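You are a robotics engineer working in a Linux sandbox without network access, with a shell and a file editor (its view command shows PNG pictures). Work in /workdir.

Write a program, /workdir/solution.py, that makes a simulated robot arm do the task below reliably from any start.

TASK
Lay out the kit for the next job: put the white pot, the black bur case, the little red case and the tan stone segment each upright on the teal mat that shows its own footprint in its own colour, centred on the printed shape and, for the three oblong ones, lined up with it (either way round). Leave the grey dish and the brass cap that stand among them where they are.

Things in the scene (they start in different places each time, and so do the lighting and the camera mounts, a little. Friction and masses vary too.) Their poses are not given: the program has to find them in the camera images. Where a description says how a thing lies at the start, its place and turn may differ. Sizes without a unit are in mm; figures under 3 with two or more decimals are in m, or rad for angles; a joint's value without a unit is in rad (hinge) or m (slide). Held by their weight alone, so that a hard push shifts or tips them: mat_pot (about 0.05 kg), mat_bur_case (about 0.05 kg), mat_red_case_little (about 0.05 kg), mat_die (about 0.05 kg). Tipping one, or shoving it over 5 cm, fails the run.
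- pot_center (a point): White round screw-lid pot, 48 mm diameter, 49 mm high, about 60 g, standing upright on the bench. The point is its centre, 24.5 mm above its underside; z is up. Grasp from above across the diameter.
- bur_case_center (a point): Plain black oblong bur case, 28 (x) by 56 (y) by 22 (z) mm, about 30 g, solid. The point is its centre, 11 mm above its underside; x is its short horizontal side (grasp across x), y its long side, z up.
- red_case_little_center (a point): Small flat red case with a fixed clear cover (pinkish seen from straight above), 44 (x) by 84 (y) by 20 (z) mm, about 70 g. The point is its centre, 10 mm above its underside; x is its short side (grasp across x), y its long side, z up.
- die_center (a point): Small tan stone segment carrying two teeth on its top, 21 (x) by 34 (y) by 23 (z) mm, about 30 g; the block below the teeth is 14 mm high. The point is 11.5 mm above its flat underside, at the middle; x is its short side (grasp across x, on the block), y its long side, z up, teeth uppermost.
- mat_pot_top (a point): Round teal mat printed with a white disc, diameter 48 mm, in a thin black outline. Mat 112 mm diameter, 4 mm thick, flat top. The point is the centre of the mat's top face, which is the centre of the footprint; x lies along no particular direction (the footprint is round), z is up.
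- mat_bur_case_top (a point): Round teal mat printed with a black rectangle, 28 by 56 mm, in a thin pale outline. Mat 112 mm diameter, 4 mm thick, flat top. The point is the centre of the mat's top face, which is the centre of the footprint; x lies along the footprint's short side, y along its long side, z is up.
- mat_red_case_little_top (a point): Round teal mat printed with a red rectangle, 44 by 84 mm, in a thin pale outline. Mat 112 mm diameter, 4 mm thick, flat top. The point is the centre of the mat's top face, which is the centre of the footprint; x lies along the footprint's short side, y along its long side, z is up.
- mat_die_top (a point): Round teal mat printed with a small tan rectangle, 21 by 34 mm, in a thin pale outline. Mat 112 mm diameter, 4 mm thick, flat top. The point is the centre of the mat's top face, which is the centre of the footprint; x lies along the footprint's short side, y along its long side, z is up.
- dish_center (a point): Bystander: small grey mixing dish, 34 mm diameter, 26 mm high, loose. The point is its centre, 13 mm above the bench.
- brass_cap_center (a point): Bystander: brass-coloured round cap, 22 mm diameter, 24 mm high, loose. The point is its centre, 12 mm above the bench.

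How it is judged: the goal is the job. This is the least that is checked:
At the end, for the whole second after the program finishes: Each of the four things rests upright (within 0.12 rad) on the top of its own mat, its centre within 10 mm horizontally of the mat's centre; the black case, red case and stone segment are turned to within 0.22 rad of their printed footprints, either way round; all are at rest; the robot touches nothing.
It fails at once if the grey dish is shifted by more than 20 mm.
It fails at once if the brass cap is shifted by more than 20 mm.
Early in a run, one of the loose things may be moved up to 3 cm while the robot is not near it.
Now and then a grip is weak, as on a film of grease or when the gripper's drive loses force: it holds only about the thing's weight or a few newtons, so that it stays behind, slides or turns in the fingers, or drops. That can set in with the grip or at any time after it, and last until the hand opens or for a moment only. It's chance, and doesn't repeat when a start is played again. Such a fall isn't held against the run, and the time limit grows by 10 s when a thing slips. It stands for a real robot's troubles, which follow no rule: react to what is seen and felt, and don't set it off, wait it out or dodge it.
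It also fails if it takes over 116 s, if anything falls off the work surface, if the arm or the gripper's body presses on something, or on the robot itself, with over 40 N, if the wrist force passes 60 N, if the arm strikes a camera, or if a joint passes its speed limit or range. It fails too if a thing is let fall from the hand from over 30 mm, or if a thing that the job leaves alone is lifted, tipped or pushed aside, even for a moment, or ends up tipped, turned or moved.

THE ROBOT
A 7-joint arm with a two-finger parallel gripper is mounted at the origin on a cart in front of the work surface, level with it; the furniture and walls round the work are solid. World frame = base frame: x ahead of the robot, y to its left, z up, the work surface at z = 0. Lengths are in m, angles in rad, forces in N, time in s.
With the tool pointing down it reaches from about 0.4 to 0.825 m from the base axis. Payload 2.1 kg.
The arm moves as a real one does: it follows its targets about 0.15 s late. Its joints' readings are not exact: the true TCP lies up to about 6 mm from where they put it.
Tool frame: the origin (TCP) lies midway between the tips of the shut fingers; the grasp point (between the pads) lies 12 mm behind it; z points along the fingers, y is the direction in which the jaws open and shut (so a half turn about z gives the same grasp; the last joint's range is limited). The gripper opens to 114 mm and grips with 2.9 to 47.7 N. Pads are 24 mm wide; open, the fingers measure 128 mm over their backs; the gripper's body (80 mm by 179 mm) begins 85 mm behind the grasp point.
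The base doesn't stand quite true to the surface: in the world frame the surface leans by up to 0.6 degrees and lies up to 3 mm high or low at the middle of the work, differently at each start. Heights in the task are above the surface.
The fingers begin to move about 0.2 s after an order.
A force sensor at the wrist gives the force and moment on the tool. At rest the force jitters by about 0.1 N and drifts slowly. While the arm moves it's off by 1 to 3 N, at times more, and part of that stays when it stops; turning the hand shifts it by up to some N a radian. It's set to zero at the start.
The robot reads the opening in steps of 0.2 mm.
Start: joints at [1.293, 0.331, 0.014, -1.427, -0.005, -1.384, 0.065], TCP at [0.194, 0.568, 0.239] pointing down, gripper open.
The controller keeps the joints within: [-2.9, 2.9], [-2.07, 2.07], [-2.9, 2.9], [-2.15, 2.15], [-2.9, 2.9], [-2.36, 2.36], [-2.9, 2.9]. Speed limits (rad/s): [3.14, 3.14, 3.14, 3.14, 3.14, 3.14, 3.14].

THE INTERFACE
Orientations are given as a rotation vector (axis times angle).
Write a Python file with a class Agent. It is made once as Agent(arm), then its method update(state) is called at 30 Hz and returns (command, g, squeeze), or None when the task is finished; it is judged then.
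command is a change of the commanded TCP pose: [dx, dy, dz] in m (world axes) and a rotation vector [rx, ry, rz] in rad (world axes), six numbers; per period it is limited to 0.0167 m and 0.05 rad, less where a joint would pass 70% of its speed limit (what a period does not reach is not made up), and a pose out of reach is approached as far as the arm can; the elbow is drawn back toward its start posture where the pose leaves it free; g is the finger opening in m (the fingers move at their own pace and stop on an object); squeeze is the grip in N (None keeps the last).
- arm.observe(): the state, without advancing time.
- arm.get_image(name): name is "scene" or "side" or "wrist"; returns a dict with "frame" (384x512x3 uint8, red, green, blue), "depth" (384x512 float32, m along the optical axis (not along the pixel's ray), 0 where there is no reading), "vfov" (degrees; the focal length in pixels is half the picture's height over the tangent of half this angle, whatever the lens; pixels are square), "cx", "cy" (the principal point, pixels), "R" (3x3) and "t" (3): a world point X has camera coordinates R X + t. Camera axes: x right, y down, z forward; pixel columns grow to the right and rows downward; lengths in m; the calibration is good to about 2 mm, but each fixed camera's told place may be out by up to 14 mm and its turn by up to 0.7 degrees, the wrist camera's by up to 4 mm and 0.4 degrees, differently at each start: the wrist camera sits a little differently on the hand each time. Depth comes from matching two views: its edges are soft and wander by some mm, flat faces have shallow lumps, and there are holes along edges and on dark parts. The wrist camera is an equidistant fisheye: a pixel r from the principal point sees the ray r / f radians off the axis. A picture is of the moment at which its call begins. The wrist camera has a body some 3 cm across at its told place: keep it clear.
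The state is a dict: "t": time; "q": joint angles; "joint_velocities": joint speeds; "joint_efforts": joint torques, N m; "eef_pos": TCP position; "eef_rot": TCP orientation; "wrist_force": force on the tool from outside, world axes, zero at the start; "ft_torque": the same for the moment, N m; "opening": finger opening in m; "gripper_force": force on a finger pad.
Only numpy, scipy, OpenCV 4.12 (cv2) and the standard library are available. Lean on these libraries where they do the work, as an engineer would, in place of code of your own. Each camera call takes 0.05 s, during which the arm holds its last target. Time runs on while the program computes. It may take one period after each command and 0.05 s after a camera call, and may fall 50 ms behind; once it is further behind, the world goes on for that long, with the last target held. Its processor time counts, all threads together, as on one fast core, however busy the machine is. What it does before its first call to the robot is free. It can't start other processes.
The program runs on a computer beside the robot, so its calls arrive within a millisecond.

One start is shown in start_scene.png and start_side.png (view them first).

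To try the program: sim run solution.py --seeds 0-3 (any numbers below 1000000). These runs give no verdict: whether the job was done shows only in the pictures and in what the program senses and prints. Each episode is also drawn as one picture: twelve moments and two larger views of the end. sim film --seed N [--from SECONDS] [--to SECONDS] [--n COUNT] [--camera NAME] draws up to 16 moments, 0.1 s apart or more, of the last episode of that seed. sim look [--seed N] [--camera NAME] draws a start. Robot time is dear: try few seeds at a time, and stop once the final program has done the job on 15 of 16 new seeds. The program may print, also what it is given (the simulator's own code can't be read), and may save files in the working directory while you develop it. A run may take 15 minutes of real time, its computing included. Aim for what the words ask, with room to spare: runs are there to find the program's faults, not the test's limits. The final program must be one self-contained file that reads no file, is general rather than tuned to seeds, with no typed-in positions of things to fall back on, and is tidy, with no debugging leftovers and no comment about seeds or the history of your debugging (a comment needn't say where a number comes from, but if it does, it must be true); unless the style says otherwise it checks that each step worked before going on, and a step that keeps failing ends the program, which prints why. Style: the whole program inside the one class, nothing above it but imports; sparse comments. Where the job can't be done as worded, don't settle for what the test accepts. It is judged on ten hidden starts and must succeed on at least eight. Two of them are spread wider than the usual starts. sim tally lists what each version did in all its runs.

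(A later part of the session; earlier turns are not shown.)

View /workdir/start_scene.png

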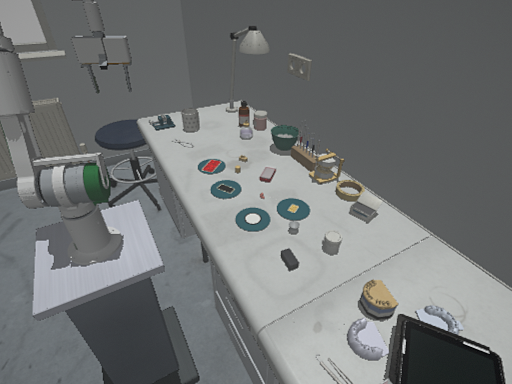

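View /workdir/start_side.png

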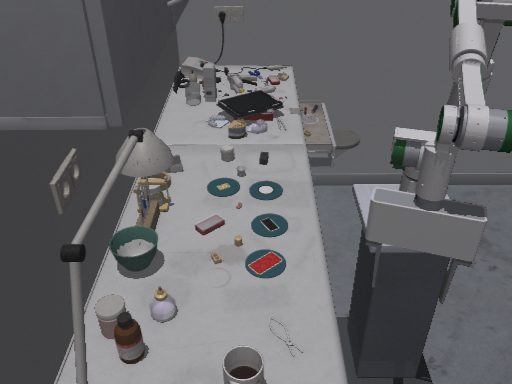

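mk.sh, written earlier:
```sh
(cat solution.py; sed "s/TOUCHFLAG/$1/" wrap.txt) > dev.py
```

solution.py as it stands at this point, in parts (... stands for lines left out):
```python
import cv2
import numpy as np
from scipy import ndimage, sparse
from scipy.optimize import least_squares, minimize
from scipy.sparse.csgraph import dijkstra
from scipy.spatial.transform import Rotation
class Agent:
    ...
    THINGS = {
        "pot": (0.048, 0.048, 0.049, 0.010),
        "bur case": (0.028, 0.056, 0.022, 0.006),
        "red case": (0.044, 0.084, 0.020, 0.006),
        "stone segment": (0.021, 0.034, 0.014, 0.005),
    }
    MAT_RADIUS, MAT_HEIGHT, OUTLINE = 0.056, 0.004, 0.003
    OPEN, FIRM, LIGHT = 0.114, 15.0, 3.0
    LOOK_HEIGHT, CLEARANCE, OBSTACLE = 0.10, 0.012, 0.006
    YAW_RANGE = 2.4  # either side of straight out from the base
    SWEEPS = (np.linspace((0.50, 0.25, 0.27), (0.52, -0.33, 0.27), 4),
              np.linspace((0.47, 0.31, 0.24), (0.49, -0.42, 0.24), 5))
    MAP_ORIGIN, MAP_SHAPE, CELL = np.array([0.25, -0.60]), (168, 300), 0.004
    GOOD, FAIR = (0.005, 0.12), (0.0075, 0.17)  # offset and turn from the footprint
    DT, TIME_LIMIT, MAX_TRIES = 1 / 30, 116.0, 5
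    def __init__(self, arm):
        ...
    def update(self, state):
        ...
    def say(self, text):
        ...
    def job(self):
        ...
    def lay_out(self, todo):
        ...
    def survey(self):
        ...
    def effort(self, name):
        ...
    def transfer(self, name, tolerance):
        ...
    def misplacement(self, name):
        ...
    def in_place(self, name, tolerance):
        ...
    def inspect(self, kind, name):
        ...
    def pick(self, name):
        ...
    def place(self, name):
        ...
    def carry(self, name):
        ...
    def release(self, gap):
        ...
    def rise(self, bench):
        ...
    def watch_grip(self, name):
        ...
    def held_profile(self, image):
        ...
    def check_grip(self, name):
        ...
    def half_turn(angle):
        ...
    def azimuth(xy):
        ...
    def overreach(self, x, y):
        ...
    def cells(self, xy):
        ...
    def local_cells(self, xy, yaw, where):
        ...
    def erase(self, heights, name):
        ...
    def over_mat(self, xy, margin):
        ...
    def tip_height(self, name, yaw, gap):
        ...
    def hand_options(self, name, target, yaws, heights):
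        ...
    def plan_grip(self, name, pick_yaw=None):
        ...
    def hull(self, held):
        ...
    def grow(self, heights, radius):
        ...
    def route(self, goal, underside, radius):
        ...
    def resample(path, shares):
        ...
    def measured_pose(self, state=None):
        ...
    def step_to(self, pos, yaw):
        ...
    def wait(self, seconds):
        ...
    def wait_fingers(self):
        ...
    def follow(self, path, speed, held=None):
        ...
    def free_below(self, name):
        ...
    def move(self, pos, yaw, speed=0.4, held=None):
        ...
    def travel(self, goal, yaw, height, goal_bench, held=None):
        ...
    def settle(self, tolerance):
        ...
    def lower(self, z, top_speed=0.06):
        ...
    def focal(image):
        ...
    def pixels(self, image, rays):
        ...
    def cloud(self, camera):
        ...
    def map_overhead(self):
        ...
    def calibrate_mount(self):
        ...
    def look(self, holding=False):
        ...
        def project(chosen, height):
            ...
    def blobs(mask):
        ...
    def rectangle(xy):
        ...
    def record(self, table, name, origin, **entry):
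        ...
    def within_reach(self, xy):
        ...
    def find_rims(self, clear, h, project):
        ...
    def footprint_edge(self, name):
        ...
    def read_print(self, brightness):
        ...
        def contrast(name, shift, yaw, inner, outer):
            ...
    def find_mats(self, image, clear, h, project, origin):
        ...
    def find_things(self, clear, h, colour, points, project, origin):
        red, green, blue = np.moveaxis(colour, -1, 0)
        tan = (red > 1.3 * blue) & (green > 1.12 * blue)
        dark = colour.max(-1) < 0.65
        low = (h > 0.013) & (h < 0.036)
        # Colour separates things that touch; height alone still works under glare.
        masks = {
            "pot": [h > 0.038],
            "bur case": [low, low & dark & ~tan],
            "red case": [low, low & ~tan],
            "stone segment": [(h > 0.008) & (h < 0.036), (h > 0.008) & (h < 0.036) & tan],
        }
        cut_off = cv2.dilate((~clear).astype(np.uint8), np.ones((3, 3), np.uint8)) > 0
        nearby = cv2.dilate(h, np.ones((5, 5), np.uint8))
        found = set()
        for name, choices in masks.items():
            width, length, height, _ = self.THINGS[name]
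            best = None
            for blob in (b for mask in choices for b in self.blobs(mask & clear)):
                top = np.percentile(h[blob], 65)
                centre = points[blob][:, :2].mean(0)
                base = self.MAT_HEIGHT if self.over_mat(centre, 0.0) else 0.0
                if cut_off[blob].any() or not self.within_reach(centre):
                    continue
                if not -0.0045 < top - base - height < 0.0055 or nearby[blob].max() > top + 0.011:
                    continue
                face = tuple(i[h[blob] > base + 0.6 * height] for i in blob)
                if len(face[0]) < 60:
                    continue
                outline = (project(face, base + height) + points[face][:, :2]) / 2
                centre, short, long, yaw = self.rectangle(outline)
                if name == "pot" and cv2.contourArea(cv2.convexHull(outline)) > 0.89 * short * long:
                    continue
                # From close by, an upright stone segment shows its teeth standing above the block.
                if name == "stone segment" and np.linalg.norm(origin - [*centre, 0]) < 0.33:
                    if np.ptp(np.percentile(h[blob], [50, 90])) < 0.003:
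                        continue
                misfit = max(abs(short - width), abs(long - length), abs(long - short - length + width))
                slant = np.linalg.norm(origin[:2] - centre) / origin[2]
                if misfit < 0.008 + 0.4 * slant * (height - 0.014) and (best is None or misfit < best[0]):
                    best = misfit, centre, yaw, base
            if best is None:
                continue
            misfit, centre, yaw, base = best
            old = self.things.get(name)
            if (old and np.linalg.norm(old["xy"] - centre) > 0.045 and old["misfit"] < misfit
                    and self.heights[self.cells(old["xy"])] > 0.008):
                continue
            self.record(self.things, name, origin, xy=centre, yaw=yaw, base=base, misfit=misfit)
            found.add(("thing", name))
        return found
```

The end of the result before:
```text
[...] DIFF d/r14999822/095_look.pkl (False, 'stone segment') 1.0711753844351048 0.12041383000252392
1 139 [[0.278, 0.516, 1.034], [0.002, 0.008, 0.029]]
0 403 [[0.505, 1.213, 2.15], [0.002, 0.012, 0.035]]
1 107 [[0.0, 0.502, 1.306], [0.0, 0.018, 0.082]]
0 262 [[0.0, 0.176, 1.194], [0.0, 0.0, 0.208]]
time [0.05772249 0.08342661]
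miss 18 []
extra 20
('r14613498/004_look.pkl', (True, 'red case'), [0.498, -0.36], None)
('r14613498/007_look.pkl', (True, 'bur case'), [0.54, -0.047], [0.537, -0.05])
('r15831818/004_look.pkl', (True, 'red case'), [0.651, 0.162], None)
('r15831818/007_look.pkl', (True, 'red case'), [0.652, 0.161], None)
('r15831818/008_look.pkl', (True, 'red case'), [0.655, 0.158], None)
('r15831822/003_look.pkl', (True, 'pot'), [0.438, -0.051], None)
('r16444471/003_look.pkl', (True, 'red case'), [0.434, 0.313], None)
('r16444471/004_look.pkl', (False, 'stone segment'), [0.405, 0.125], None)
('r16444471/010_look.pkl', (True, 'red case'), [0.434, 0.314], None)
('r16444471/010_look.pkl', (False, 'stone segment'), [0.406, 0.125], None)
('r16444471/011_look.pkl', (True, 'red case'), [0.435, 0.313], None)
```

```bash
cd /workdir; python3 - <<'E'
s=open('solution.py').read()
def rep(a,b):
    global s
    assert s.count(a)==1,(s.count(a),a); s=s.replace(a,b)
rep("[low, low & dark & ~tan]","[low & dark & ~tan, low]"); rep("[low, low & ~tan]","[low & ~tan, low]")
rep("[(h > 0.008) & (h < 0.036), (h > 0.008) & (h < 0.036) & tan]","[(h > 0.008) & (h < 0.036) & tan, (h > 0.008) & (h < 0.036)]")
rep("for blob in (b for mask in choices for b in self.blobs(mask & clear)):","for rank, blob in ((i, b) for i, mask in enumerate(choices) for b in self.blobs(mask & clear)):")
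rep("""                if misfit < 0.008 + 0.4 * slant * (height - 0.014) and (best is None or misfit < best[0]):
                    best = misfit, centre, yaw, base
""","""                if misfit < 0.008 + 0.4 * slant * (height - 0.014):
                    fits.append((misfit + 0.002 * rank, centre, yaw, base))
""")
rep("            best = None\n","            fits = []\n")
rep("""            if best is None:
                continue
            misfit, centre, yaw, base = best
""","""            if not fits:
                continue
            misfit, centre, yaw, base = min(fits, key=lambda fit: fit[0])
""")
open('solution.py','w').write(s)
E
OMP_NUM_THREADS=1 python3 cmp.py | head -8; sim run solution.py --seeds 301 | grep -v -e printed -e drawn;  sim run solution.py --seeds 400-407 | grep -v -e printed
```

```text
1 139 [[0.278, 0.516, 1.034], [0.002, 0.008, 0.029]]
0 403 [[0.505, 1.213, 2.15], [0.002, 0.012, 0.035]]
1 107 [[0.0, 0.0, 0.0], [0.0, 0.0, 0.0]]
0 262 [[0.0, 0.0, 1.194], [0.0, 0.0, 0.075]]
time [0.05891389 0.08904045]
miss 18 []
extra 20
('r14613498/004_look.pkl', (True, 'red case'), [0.498, -0.36], None)
seed 301: ran (78.84 s, 0.06 s of it while the program computed)
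  peaks (forces smoothed over 0.04 s; joint_speed as a share of its limit): {'wrist_N': 2.73, 'joint_speed': 0.36}
     18.7 s  pot put down 0.7 mm and 0.00 rad from its footprint
     33.1 s  stone segment put down 0.9 mm and 0.01 rad from its footprint
     52.7 s  red case put down 1.1 mm and 0.02 rad from its footprint
     71.1 s  bur case put down 0.2 mm and 0.01 rad from its footprint
     77.5 s  the kit is laid out
1 run
seed 400: ran (74.84 s, 0.21 s of it while the program computed)
  peaks (forces smoothed over 0.04 s; joint_speed as a share of its limit): {'wrist_N': 4.82, 'joint_speed': 0.44}
     23.0 s  bur case put down 0.7 mm and 0.01 rad from its footprint
     39.6 s  pot put down 0.9 mm and 0.00 rad from its footprint
     53.1 s  stone segment put down 0.5 mm and 0.03 rad from its footprint
     66.9 s  red case put down 1.2 mm and 0.00 rad from its footprint
     73.5 s  the kit is laid out
seed 401: ran (70.68 s, 0.07 s of it while the program computed)
  peaks (forces smoothed over 0.04 s; joint_speed as a share of its limit): {'wrist_N': 2.35, 'joint_speed': 0.52}
     20.3 s  pot put down 0.7 mm and 0.00 rad from its footprint
     36.5 s  stone segment put down 0.6 mm and 0.01 rad from its footprint
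     49.5 s  bur case put down 0.9 mm and 0.02 rad from its footprint
     62.6 s  red case put down 1.3 mm and 0.00 rad from its footprint
     69.3 s  the kit is laid out
seed 402: ran (90.11 s, 0.21 s of it while the program computed)
  peaks (forces smoothed over 0.04 s; joint_speed as a share of its limit): {'wrist_N': 4.42, 'joint_speed': 0.47}
     32.4 s  red case put down 0.4 mm and 0.02 rad from its footprint
     44.9 s  bur case put down 0.5 mm and 0.01 rad from its footprint
     62.8 s  stone segment put down 0.6 mm and 0.00 rad from its footprint
     79.2 s  pot put down 1.4 mm and 0.00 rad from its footprint
     88.8 s  the kit is laid out
seed 403: ran (89.38 s, 0.22 s of it while the program computed)
  peaks (forces smoothed over 0.04 s; joint_speed as a share of its limit): {'wrist_N': 8.22, 'joint_speed': 0.47}
     24.4 s  bur case put down 0.6 mm and 0.02 rad from its footprint
     41.6 s  pot put down 1.6 mm and 0.00 rad from its footprint
     48.8 s  the stone segment was lost from the fingers
     64.0 s  stone segment put down 0.5 mm and 0.01 rad from its footprint
     70.8 s  the red case was lost from the fingers
     81.7 s  red case put down 0.7 mm and 0.01 rad from its footprint
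     88.0 s  the kit is laid out
seed 404: ran (72.5 s, 0.1 s of it while the program computed)
  peaks (forces smoothed over 0.04 s; joint_speed as a share of its limit): {'wrist_N': 4.08, 'joint_speed': 0.56}
     20.9 s  bur case put down 1.1 mm and 0.01 rad from its footprint
     39.8 s  stone segment put down 0.5 mm and 0.08 rad from its footprint
     52.7 s  pot put down 0.8 mm and 0.00 rad from its footprint
     65.0 s  red case put down 0.4 mm and 0.01 rad from its footprint
     71.2 s  the kit is laid out
seed 405: ran (70.53 s, 0.11 s of it while the program computed)
  peaks (forces smoothed over 0.04 s; joint_speed as a share of its limit): {'wrist_N': 5.72, 'joint_speed': 0.6}
     18.8 s  bur case put down 0.6 mm and 0.02 rad from its footprint
     33.7 s  pot put down 2.0 mm and 0.00 rad from its footprint
     48.6 s  stone segment put down 0.1 mm and 0.05 rad from its footprint
     61.6 s  red case put down 0.9 mm and 0.00 rad from its footprint
     69.2 s  the kit is laid out
seed 406: ran (80.97 s)
  peaks (forces smoothed over 0.04 s; joint_speed as a share of its limit): {'wrist_N': 6.51, 'joint_speed': 0.4}
     24.2 s  red case put down 0.4 mm and 0.01 rad from its footprint
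     37.4 s  pot put down 2.3 mm and 0.00 rad from its footprint
     55.5 s  stone segment put down 1.1 mm and 0.00 rad from its footprint
     69.2 s  bur case put down 1.4 mm and 0.00 rad from its footprint
     79.6 s  the kit is laid out
seed 407: ran (77.99 s, 0.06 s of it while the program computed)
  peaks (forces smoothed over 0.04 s; joint_speed as a share of its limit): {'wrist_N': 7.36, 'joint_speed': 0.62}
     19.5 s  pot put down 1.9 mm and 0.00 rad from its footprint
     28.4 s  the bur case slipped in the fingers
     45.3 s  bur case put down 1.6 mm and 0.00 rad from its footprint
     56.1 s  stone segment put down 1.2 mm and 0.01 rad from its footprint
     67.5 s  red case put down 0.4 mm and 0.01 rad from its footprint
     76.6 s  the kit is laid out
seed 400 drawn, picture: /workdir/pics/film_55_400.png
seed 401 drawn, picture: /workdir/pics/film_55_401.png
seed 402 drawn, picture: /workdir/pics/film_55_402.png
seed 403 drawn, picture: /workdir/pics/film_55_403.png
seed 404 drawn, picture: /workdir/pics/film_55_404.png
seed 405 drawn, picture: /workdir/pics/film_55_405.png
seed 406 drawn, picture: /workdir/pics/film_55_406.png
seed 407 drawn, picture: /workdir/pics/film_55_407.png
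8 run
```

```bash
cd /workdir; sim run solution.py --seeds 408-415 | grep -v -e printed; sim film --seed 402 --from 6 --to 32 --n 16 --camera wrist
```

View /workdir/pics/film_55_402.png

```text
seed 408: ran (87.82 s, 0.2 s of it while the program computed)
  peaks (forces smoothed over 0.04 s; joint_speed as a share of its limit): {'wrist_N': 4.9, 'joint_speed': 0.56}
     21.9 s  bur case put down 0.2 mm and 0.02 rad from its footprint
     39.1 s  stone segment put down 0.9 mm and 0.01 rad from its footprint
     54.9 s  pot put down 10.2 mm and 0.00 rad from its footprint
     63.0 s  pot put down 0.8 mm and 0.00 rad from its footprint
     79.8 s  red case put down 0.5 mm and 0.00 rad from its footprint
     86.5 s  the kit is laid out
seed 409: ran (67.92 s, 0.3 s of it while the program computed)
  peaks (forces smoothed over 0.04 s; joint_speed as a share of its limit): {'wrist_N': 5.75, 'joint_speed': 0.51}
     21.4 s  stone segment put down 0.5 mm and 0.00 rad from its footprint
     33.1 s  bur case put down 1.2 mm and 0.00 rad from its footprint
     44.3 s  red case put down 1.3 mm and 0.01 rad from its footprint
     58.2 s  pot put down 0.4 mm and 0.00 rad from its footprint
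     66.6 s  the kit is laid out
seed 410: ran (81.11 s, 0.26 s of it while the program computed)
  peaks (forces smoothed over 0.04 s; joint_speed as a share of its limit): {'wrist_N': 4.72, 'joint_speed': 0.52}
     20.1 s  bur case put down 1.3 mm and 0.01 rad from its footprint
     26.4 s  the stone segment was lost from the fingers
     37.0 s  stone segment put down 1.1 mm and 0.01 rad from its footprint
     49.6 s  red case put down 1.0 mm and 0.02 rad from its footprint
     63.9 s  pot put down 10.5 mm and 0.00 rad from its footprint
     72.0 s  pot put down 1.4 mm and 0.00 rad from its footprint
     79.8 s  the kit is laid out
seed 411: ran (67.05 s, 0.35 s of it while the program computed)
  peaks (forces smoothed over 0.04 s; joint_speed as a share of its limit): {'wrist_N': 4.08, 'joint_speed': 0.58}
     21.9 s  bur case put down 1.1 mm and 0.01 rad from its footprint
     34.4 s  pot put down 1.4 mm and 0.00 rad from its footprint
     45.9 s  red case put down 1.7 mm and 0.02 rad from its footprint
     59.5 s  stone segment put down 2.5 mm and 0.00 rad from its footprint
     65.7 s  the kit is laid out
seed 412: ran (79.05 s, 0.05 s of it while the program computed)
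  peaks (forces smoothed over 0.04 s; joint_speed as a share of its limit): {'wrist_N': 4.11, 'joint_speed': 0.38}
     30.0 s  stone segment put down 1.3 mm and 0.07 rad from its footprint
     42.8 s  red case put down 0.5 mm and 0.00 rad from its footprint
     58.8 s  pot put down 0.9 mm and 0.00 rad from its footprint
     71.9 s  bur case put down 0.6 mm and 0.02 rad from its footprint
     77.7 s  the kit is laid out
seed 413: ran (71.5 s, 0.1 s of it while the program computed)
  peaks (forces smoothed over 0.04 s; joint_speed as a share of its limit): {'wrist_N': 3.54, 'joint_speed': 0.46}
     21.7 s  stone segment put down 1.0 mm and 0.01 rad from its footprint
     35.5 s  red case put down 0.9 mm and 0.00 rad from its footprint
     48.8 s  pot put down 1.8 mm and 0.00 rad from its footprint
     62.1 s  bur case put down 1.1 mm and 0.01 rad from its footprint
     70.2 s  the kit is laid out
seed 414: ran (71.28 s, 0.16 s of it while the program computed)
  peaks (forces smoothed over 0.04 s; joint_speed as a share of its limit): {'wrist_N': 1.78, 'joint_speed': 0.49}
     20.6 s  bur case put down 0.5 mm and 0.01 rad from its footprint
     33.5 s  stone segment put down 0.7 mm and 0.01 rad from its footprint
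     45.2 s  red case put down 0.8 mm and 0.01 rad from its footprint
     64.0 s  pot put down 1.0 mm and 0.00 rad from its footprint
     69.9 s  the kit is laid out
seed 415: ran (69.88 s)
  peaks (forces smoothed over 0.04 s; joint_speed as a share of its limit): {'wrist_N': 1.56, 'joint_speed': 0.48}
     26.2 s  red case put down 1.1 mm and 0.01 rad from its footprint
     38.8 s  bur case put down 0.9 mm and 0.01 rad from its footprint
     49.5 s  pot put down 2.6 mm and 0.00 rad from its footprint
     62.5 s  stone segment put down 1.8 mm and 0.01 rad from its footprint
     68.5 s  the kit is laid out
seed 408 drawn, picture: /workdir/pics/film_63_408.png
seed 409 drawn, picture: /workdir/pics/film_63_409.png
seed 410 drawn, picture: /workdir/pics/film_63_410.png
seed 411 drawn, picture: /workdir/pics/film_63_411.png
seed 412 drawn, picture: /workdir/pics/film_63_412.png
seed 413 drawn, picture: /workdir/pics/film_63_413.png
seed 414 drawn, picture: /workdir/pics/film_63_414.png
seed 415 drawn, picture: /workdir/pics/film_63_415.png
8 run
picture: /workdir/pics/part_5_402.png
```

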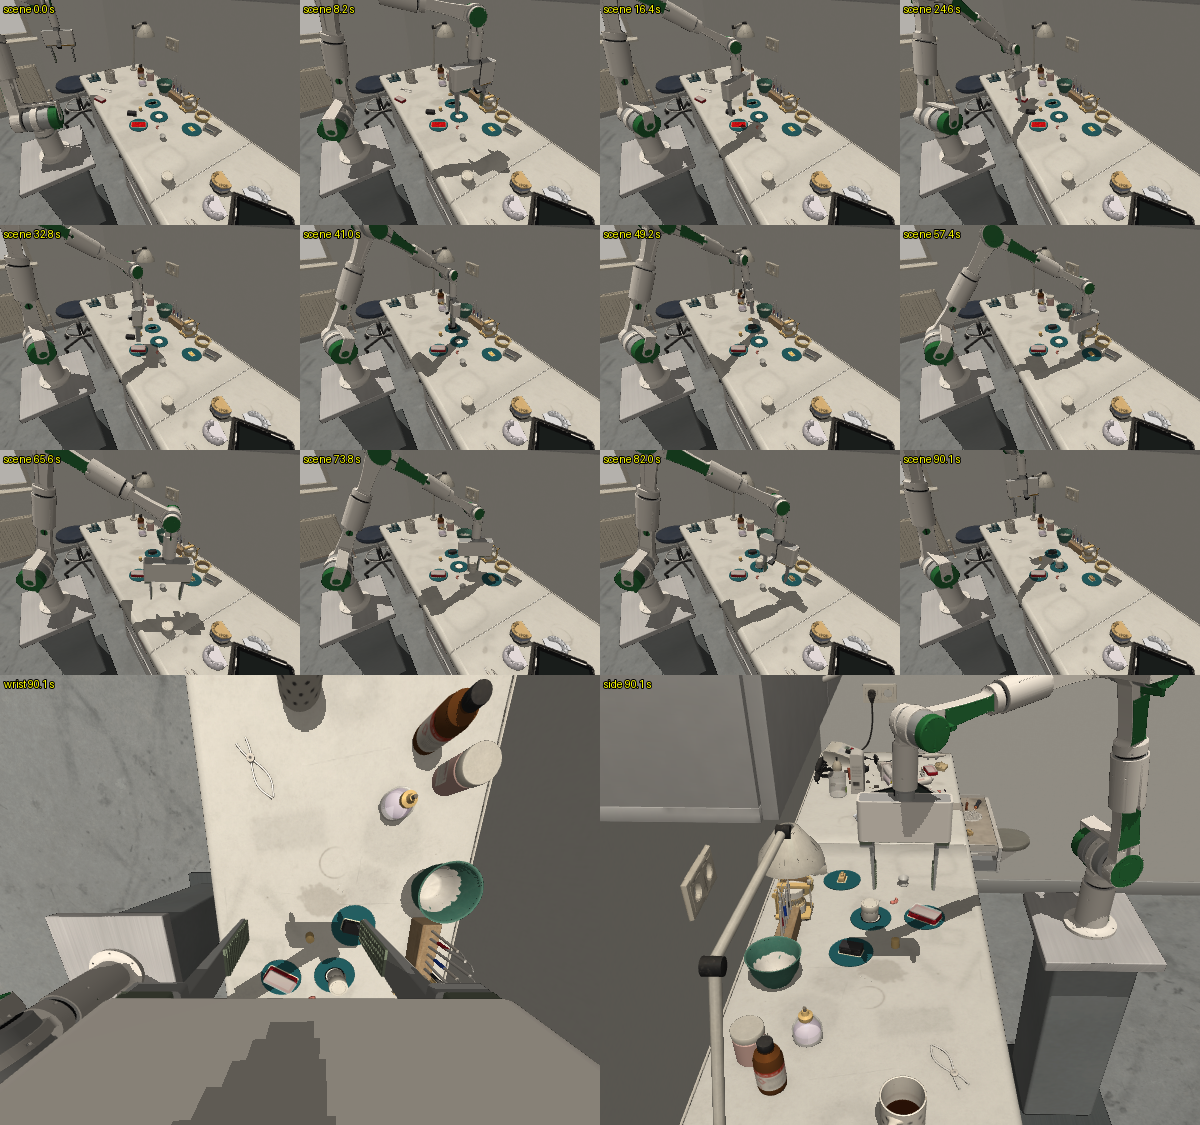

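```bash
cd /workdir; python3 -c "
import cv2,glob,numpy as np
T=[]
for s in range(400,416):
    I=cv2.imread(glob.glob('pics/film_*_%d.png'%s)[0])[675:,600:]; t=cv2.resize(I[150:370,160:410],None,fx=2,fy=2,interpolation=cv2.INTER_CUBIC); cv2.putText(t,str(s),(5,25),0,.8,(0,255,255),2); T.append(t)
cv2.imwrite('d/a.png',np.vstack([np.hstack(T[i:i+4]) for i in (0,4,8,12)]))"
sim film --seed 408 --from 52.2 --to 54.9 --n 12 --camera wrist; cp $(ls -t pics/part* | head -1) d/b.png; sim tally
```

View /workdir/d/a.png

View /workdir/d/b.png

```text
picture: /workdir/pics/part_6_408.png
version 1, probe.py: 1 runs, on seeds 0; peak wrist force 2 N, highest fall 0 mm, largest shift of a thing to be left alone 0 mm
version 2, dev.py: 2 runs, on seeds 0-1; peak wrist force 7 N, highest fall 0 mm, largest shift of a thing to be left alone 0 mm
version 3, dev.py: 8 runs, on seeds 1-8; peak wrist force 1 N, highest fall 0 mm, largest shift of a thing to be left alone 0 mm
version 4, dev.py: 4 runs, on seeds 0-3; peak wrist force 6 N, highest fall 0 mm, largest shift of a thing to be left alone 0 mm
version 5, dev.py: 6 runs, on seeds 3-8; peak wrist force 8 N, highest fall 0 mm, largest shift of a thing to be left alone 0 mm
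version 6, dev.py: 4 runs, on seeds 8-11; peak wrist force 8 N, highest fall 11 mm, largest shift of a thing to be left alone 0 mm
version 7, solution.py: 8 runs, on seeds 200-207; peak wrist force 8 N, highest fall 0 mm, largest shift of a thing to be left alone 0 mm
version 8, dev.py: 2 runs, on seeds 202,205; peak wrist force 5 N, highest fall 0 mm, largest shift of a thing to be left alone 0 mm
version 9, solution.py: 10 runs, on seeds 202,205,300-307; peak wrist force 5 N, highest fall 0 mm, largest shift of a thing to be left alone 0 mm
version 10, dev.py: 1 runs, on seeds 301; peak wrist force 2 N, highest fall 0 mm, largest shift of a thing to be left alone 0 mm
version 11, solution.py as it stands: 17 runs, on seeds 301,400-415; peak wrist force 8 N, highest fall 1 mm, largest shift of a thing to be left alone 0 mm
```

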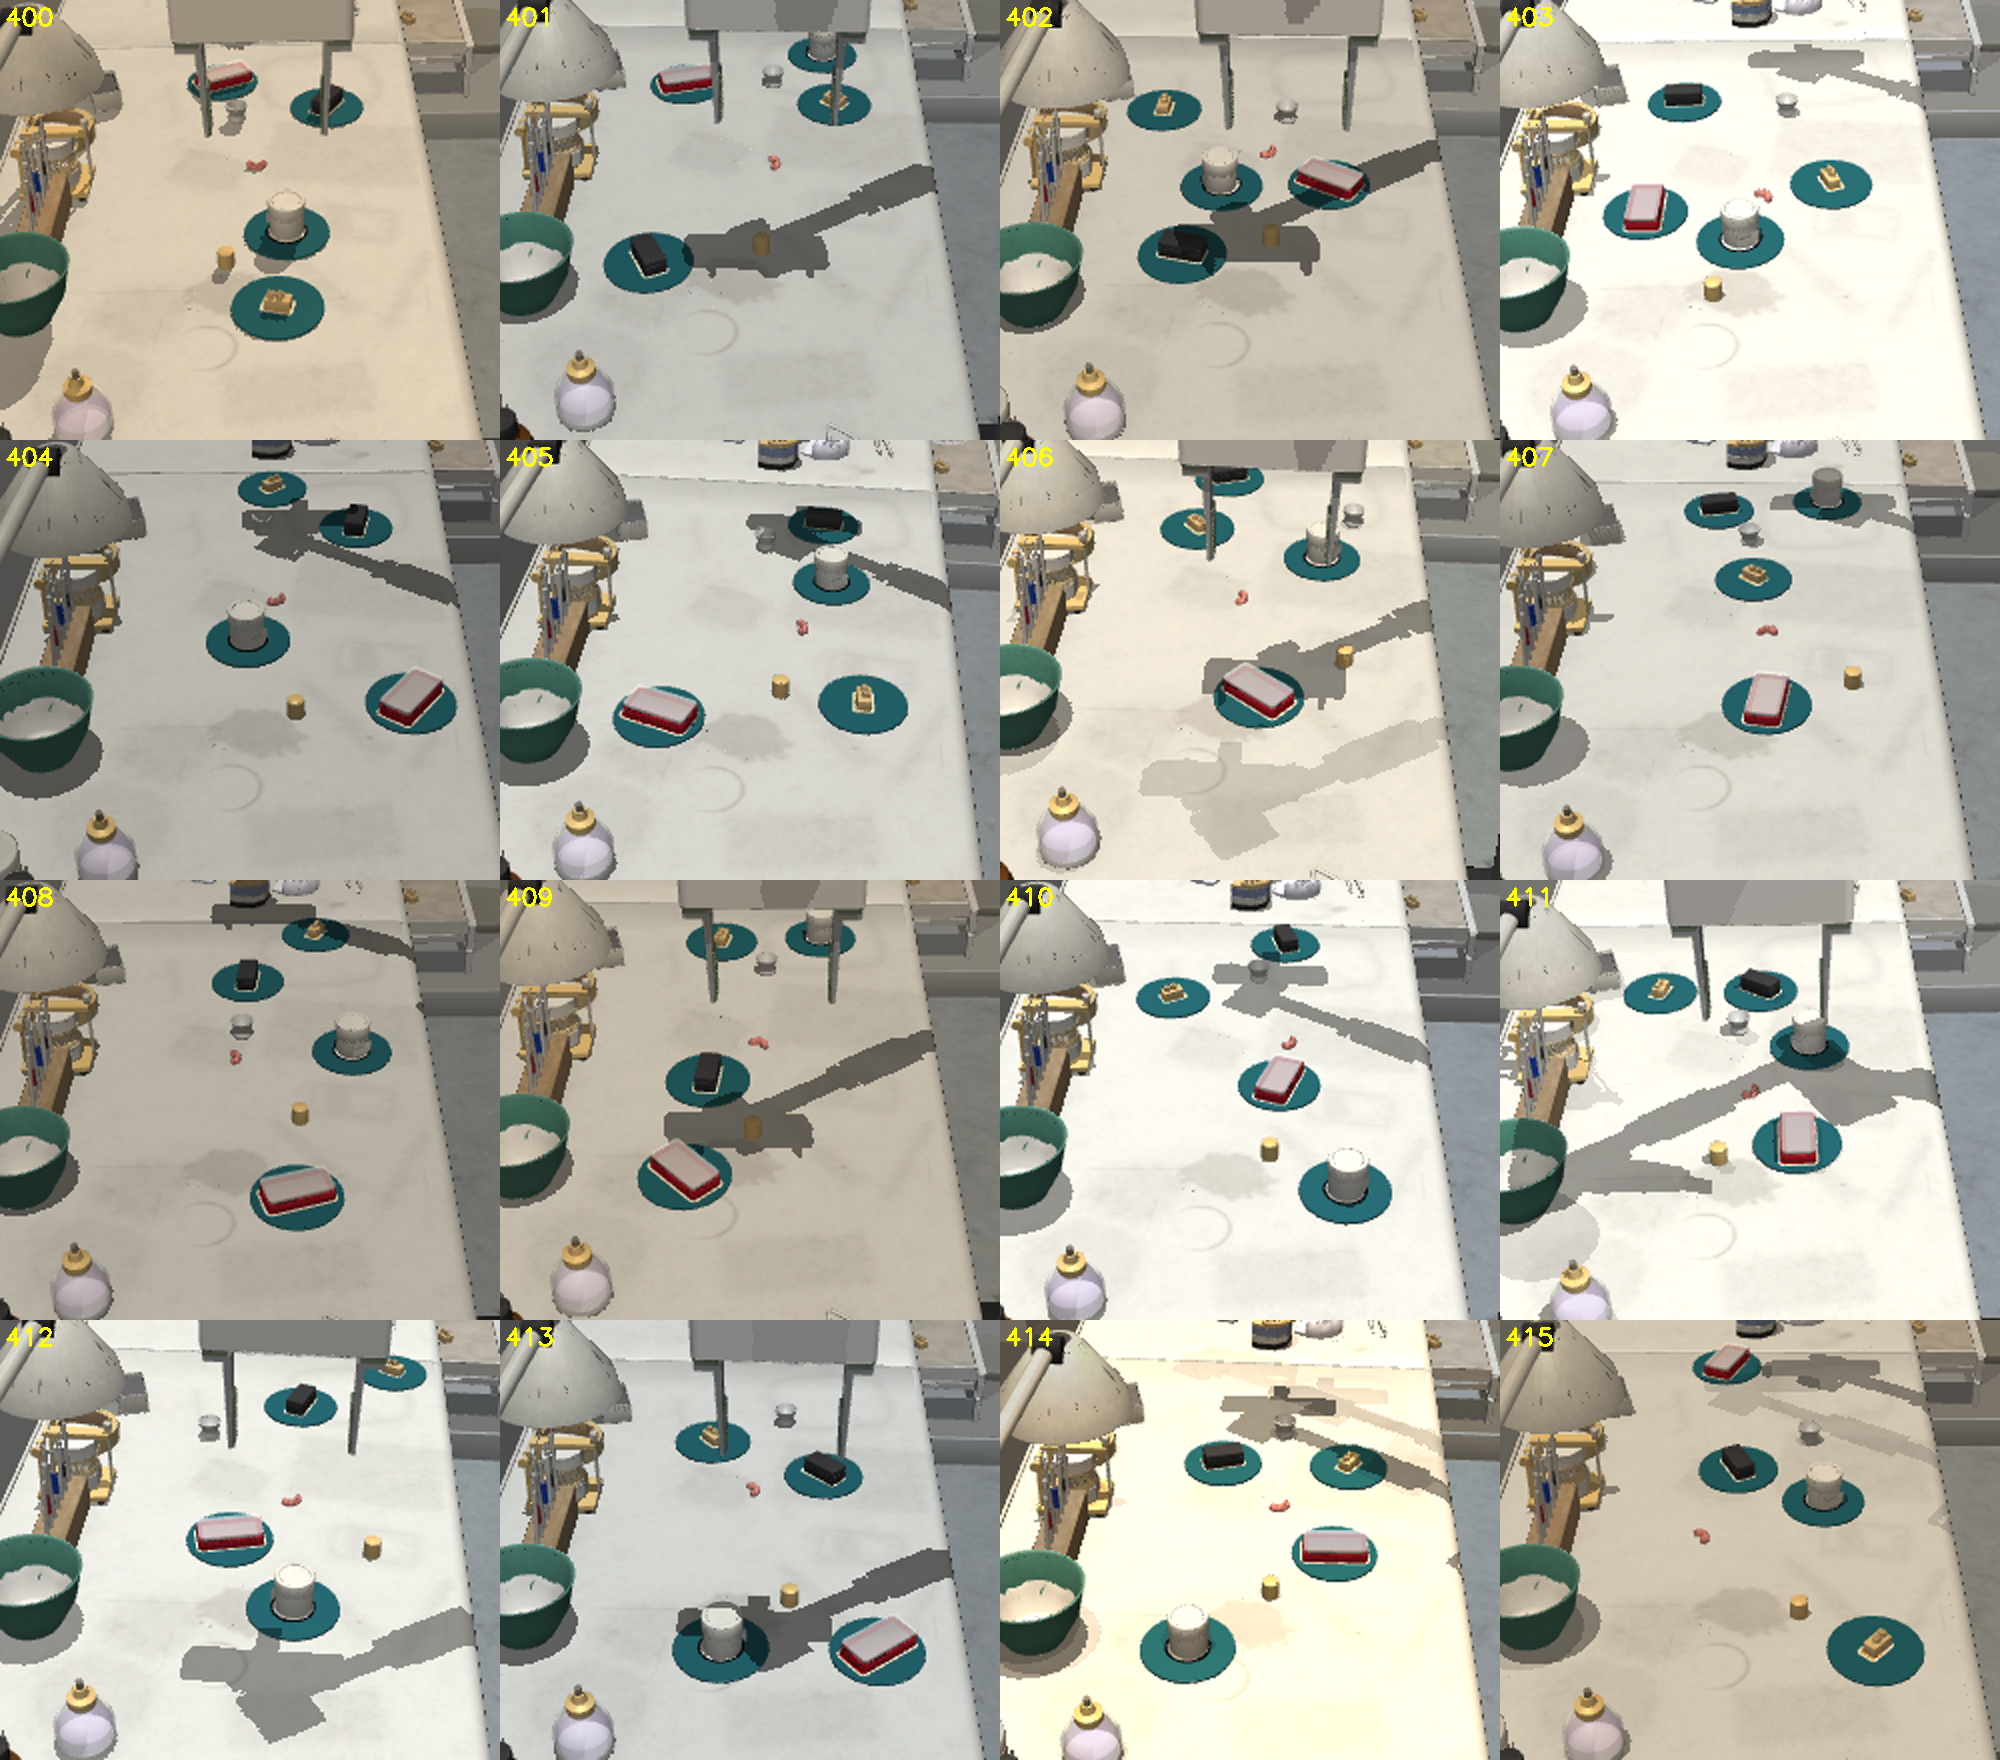

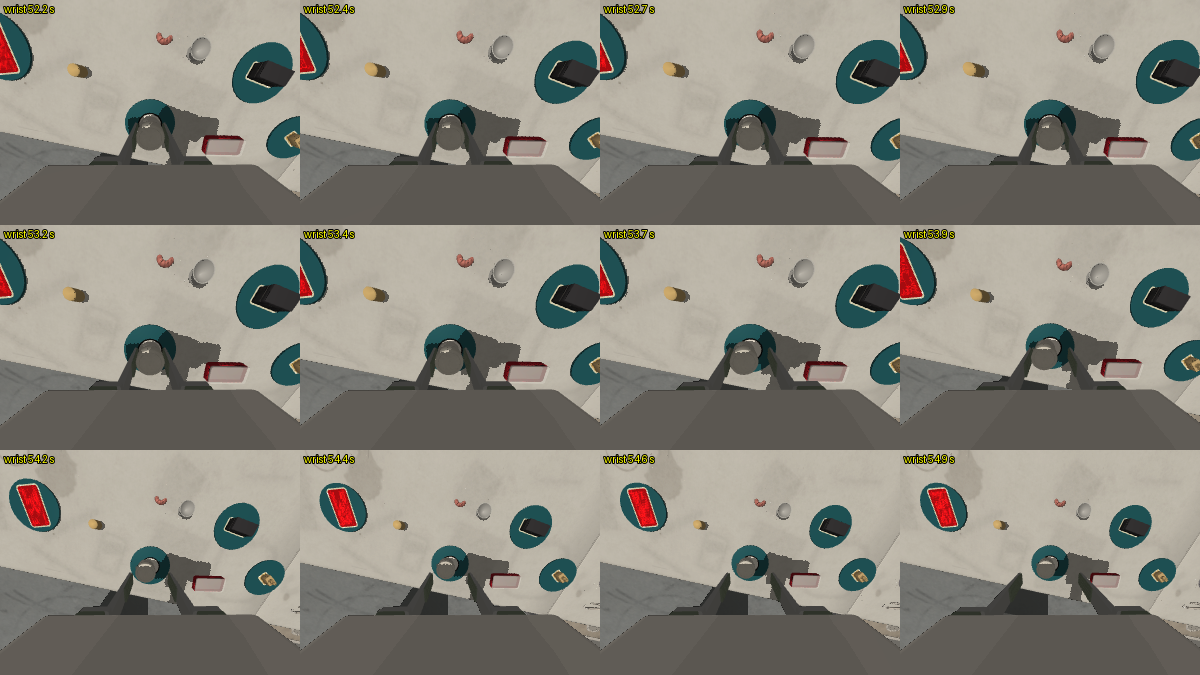

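```bash
cd /workdir; rm -rf d __pycache__ v*.py st*.py st.txt off.py old.py cmp.py dev.py probe.py wrap.txt mk.sh o.txt; ls; grep -n "#" solution.py; grep -nE "^[a-zA-Z]" solution.py; awk 'length>120' solution.py; wc -l solution.py; sim tally | tail -1
```

```text
pics
solution.py
start_scene.png
start_side.png
12:    # width, length, height of the flat top, fingertip height when gripping
22:    YAW_RANGE = 2.4  # either side of straight out from the base
26:    GOOD, FAIR = (0.005, 0.12), (0.0075, 0.17)  # offset and turn from the footprint
52:    # ---- the job ----
254:    # ---- planning ----
381:    # ---- motion ----
388:        # When raised near something overhead, the hand leans so that the wrist stays back.
484:    # ---- seeing ----
521:        # The wrist housing sticks out to the arm's left.
685:        # Colour separates things that touch; height alone still works under glare.
713:                # From close by, an upright stone segment shows its teeth standing above the block.
1:import cv2
2:import numpy as np
3:from scipy import ndimage, sparse
4:from scipy.optimize import least_squares, minimize
5:from scipy.sparse.csgraph import dijkstra
6:from scipy.spatial.transform import Rotation
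9:class Agent:
730 solution.py
version 11, solution.py as it stands: 17 runs, on seeds 301,400-415; peak wrist force 8 N, highest fall 1 mm, largest shift of a thing to be left alone 0 mm
```

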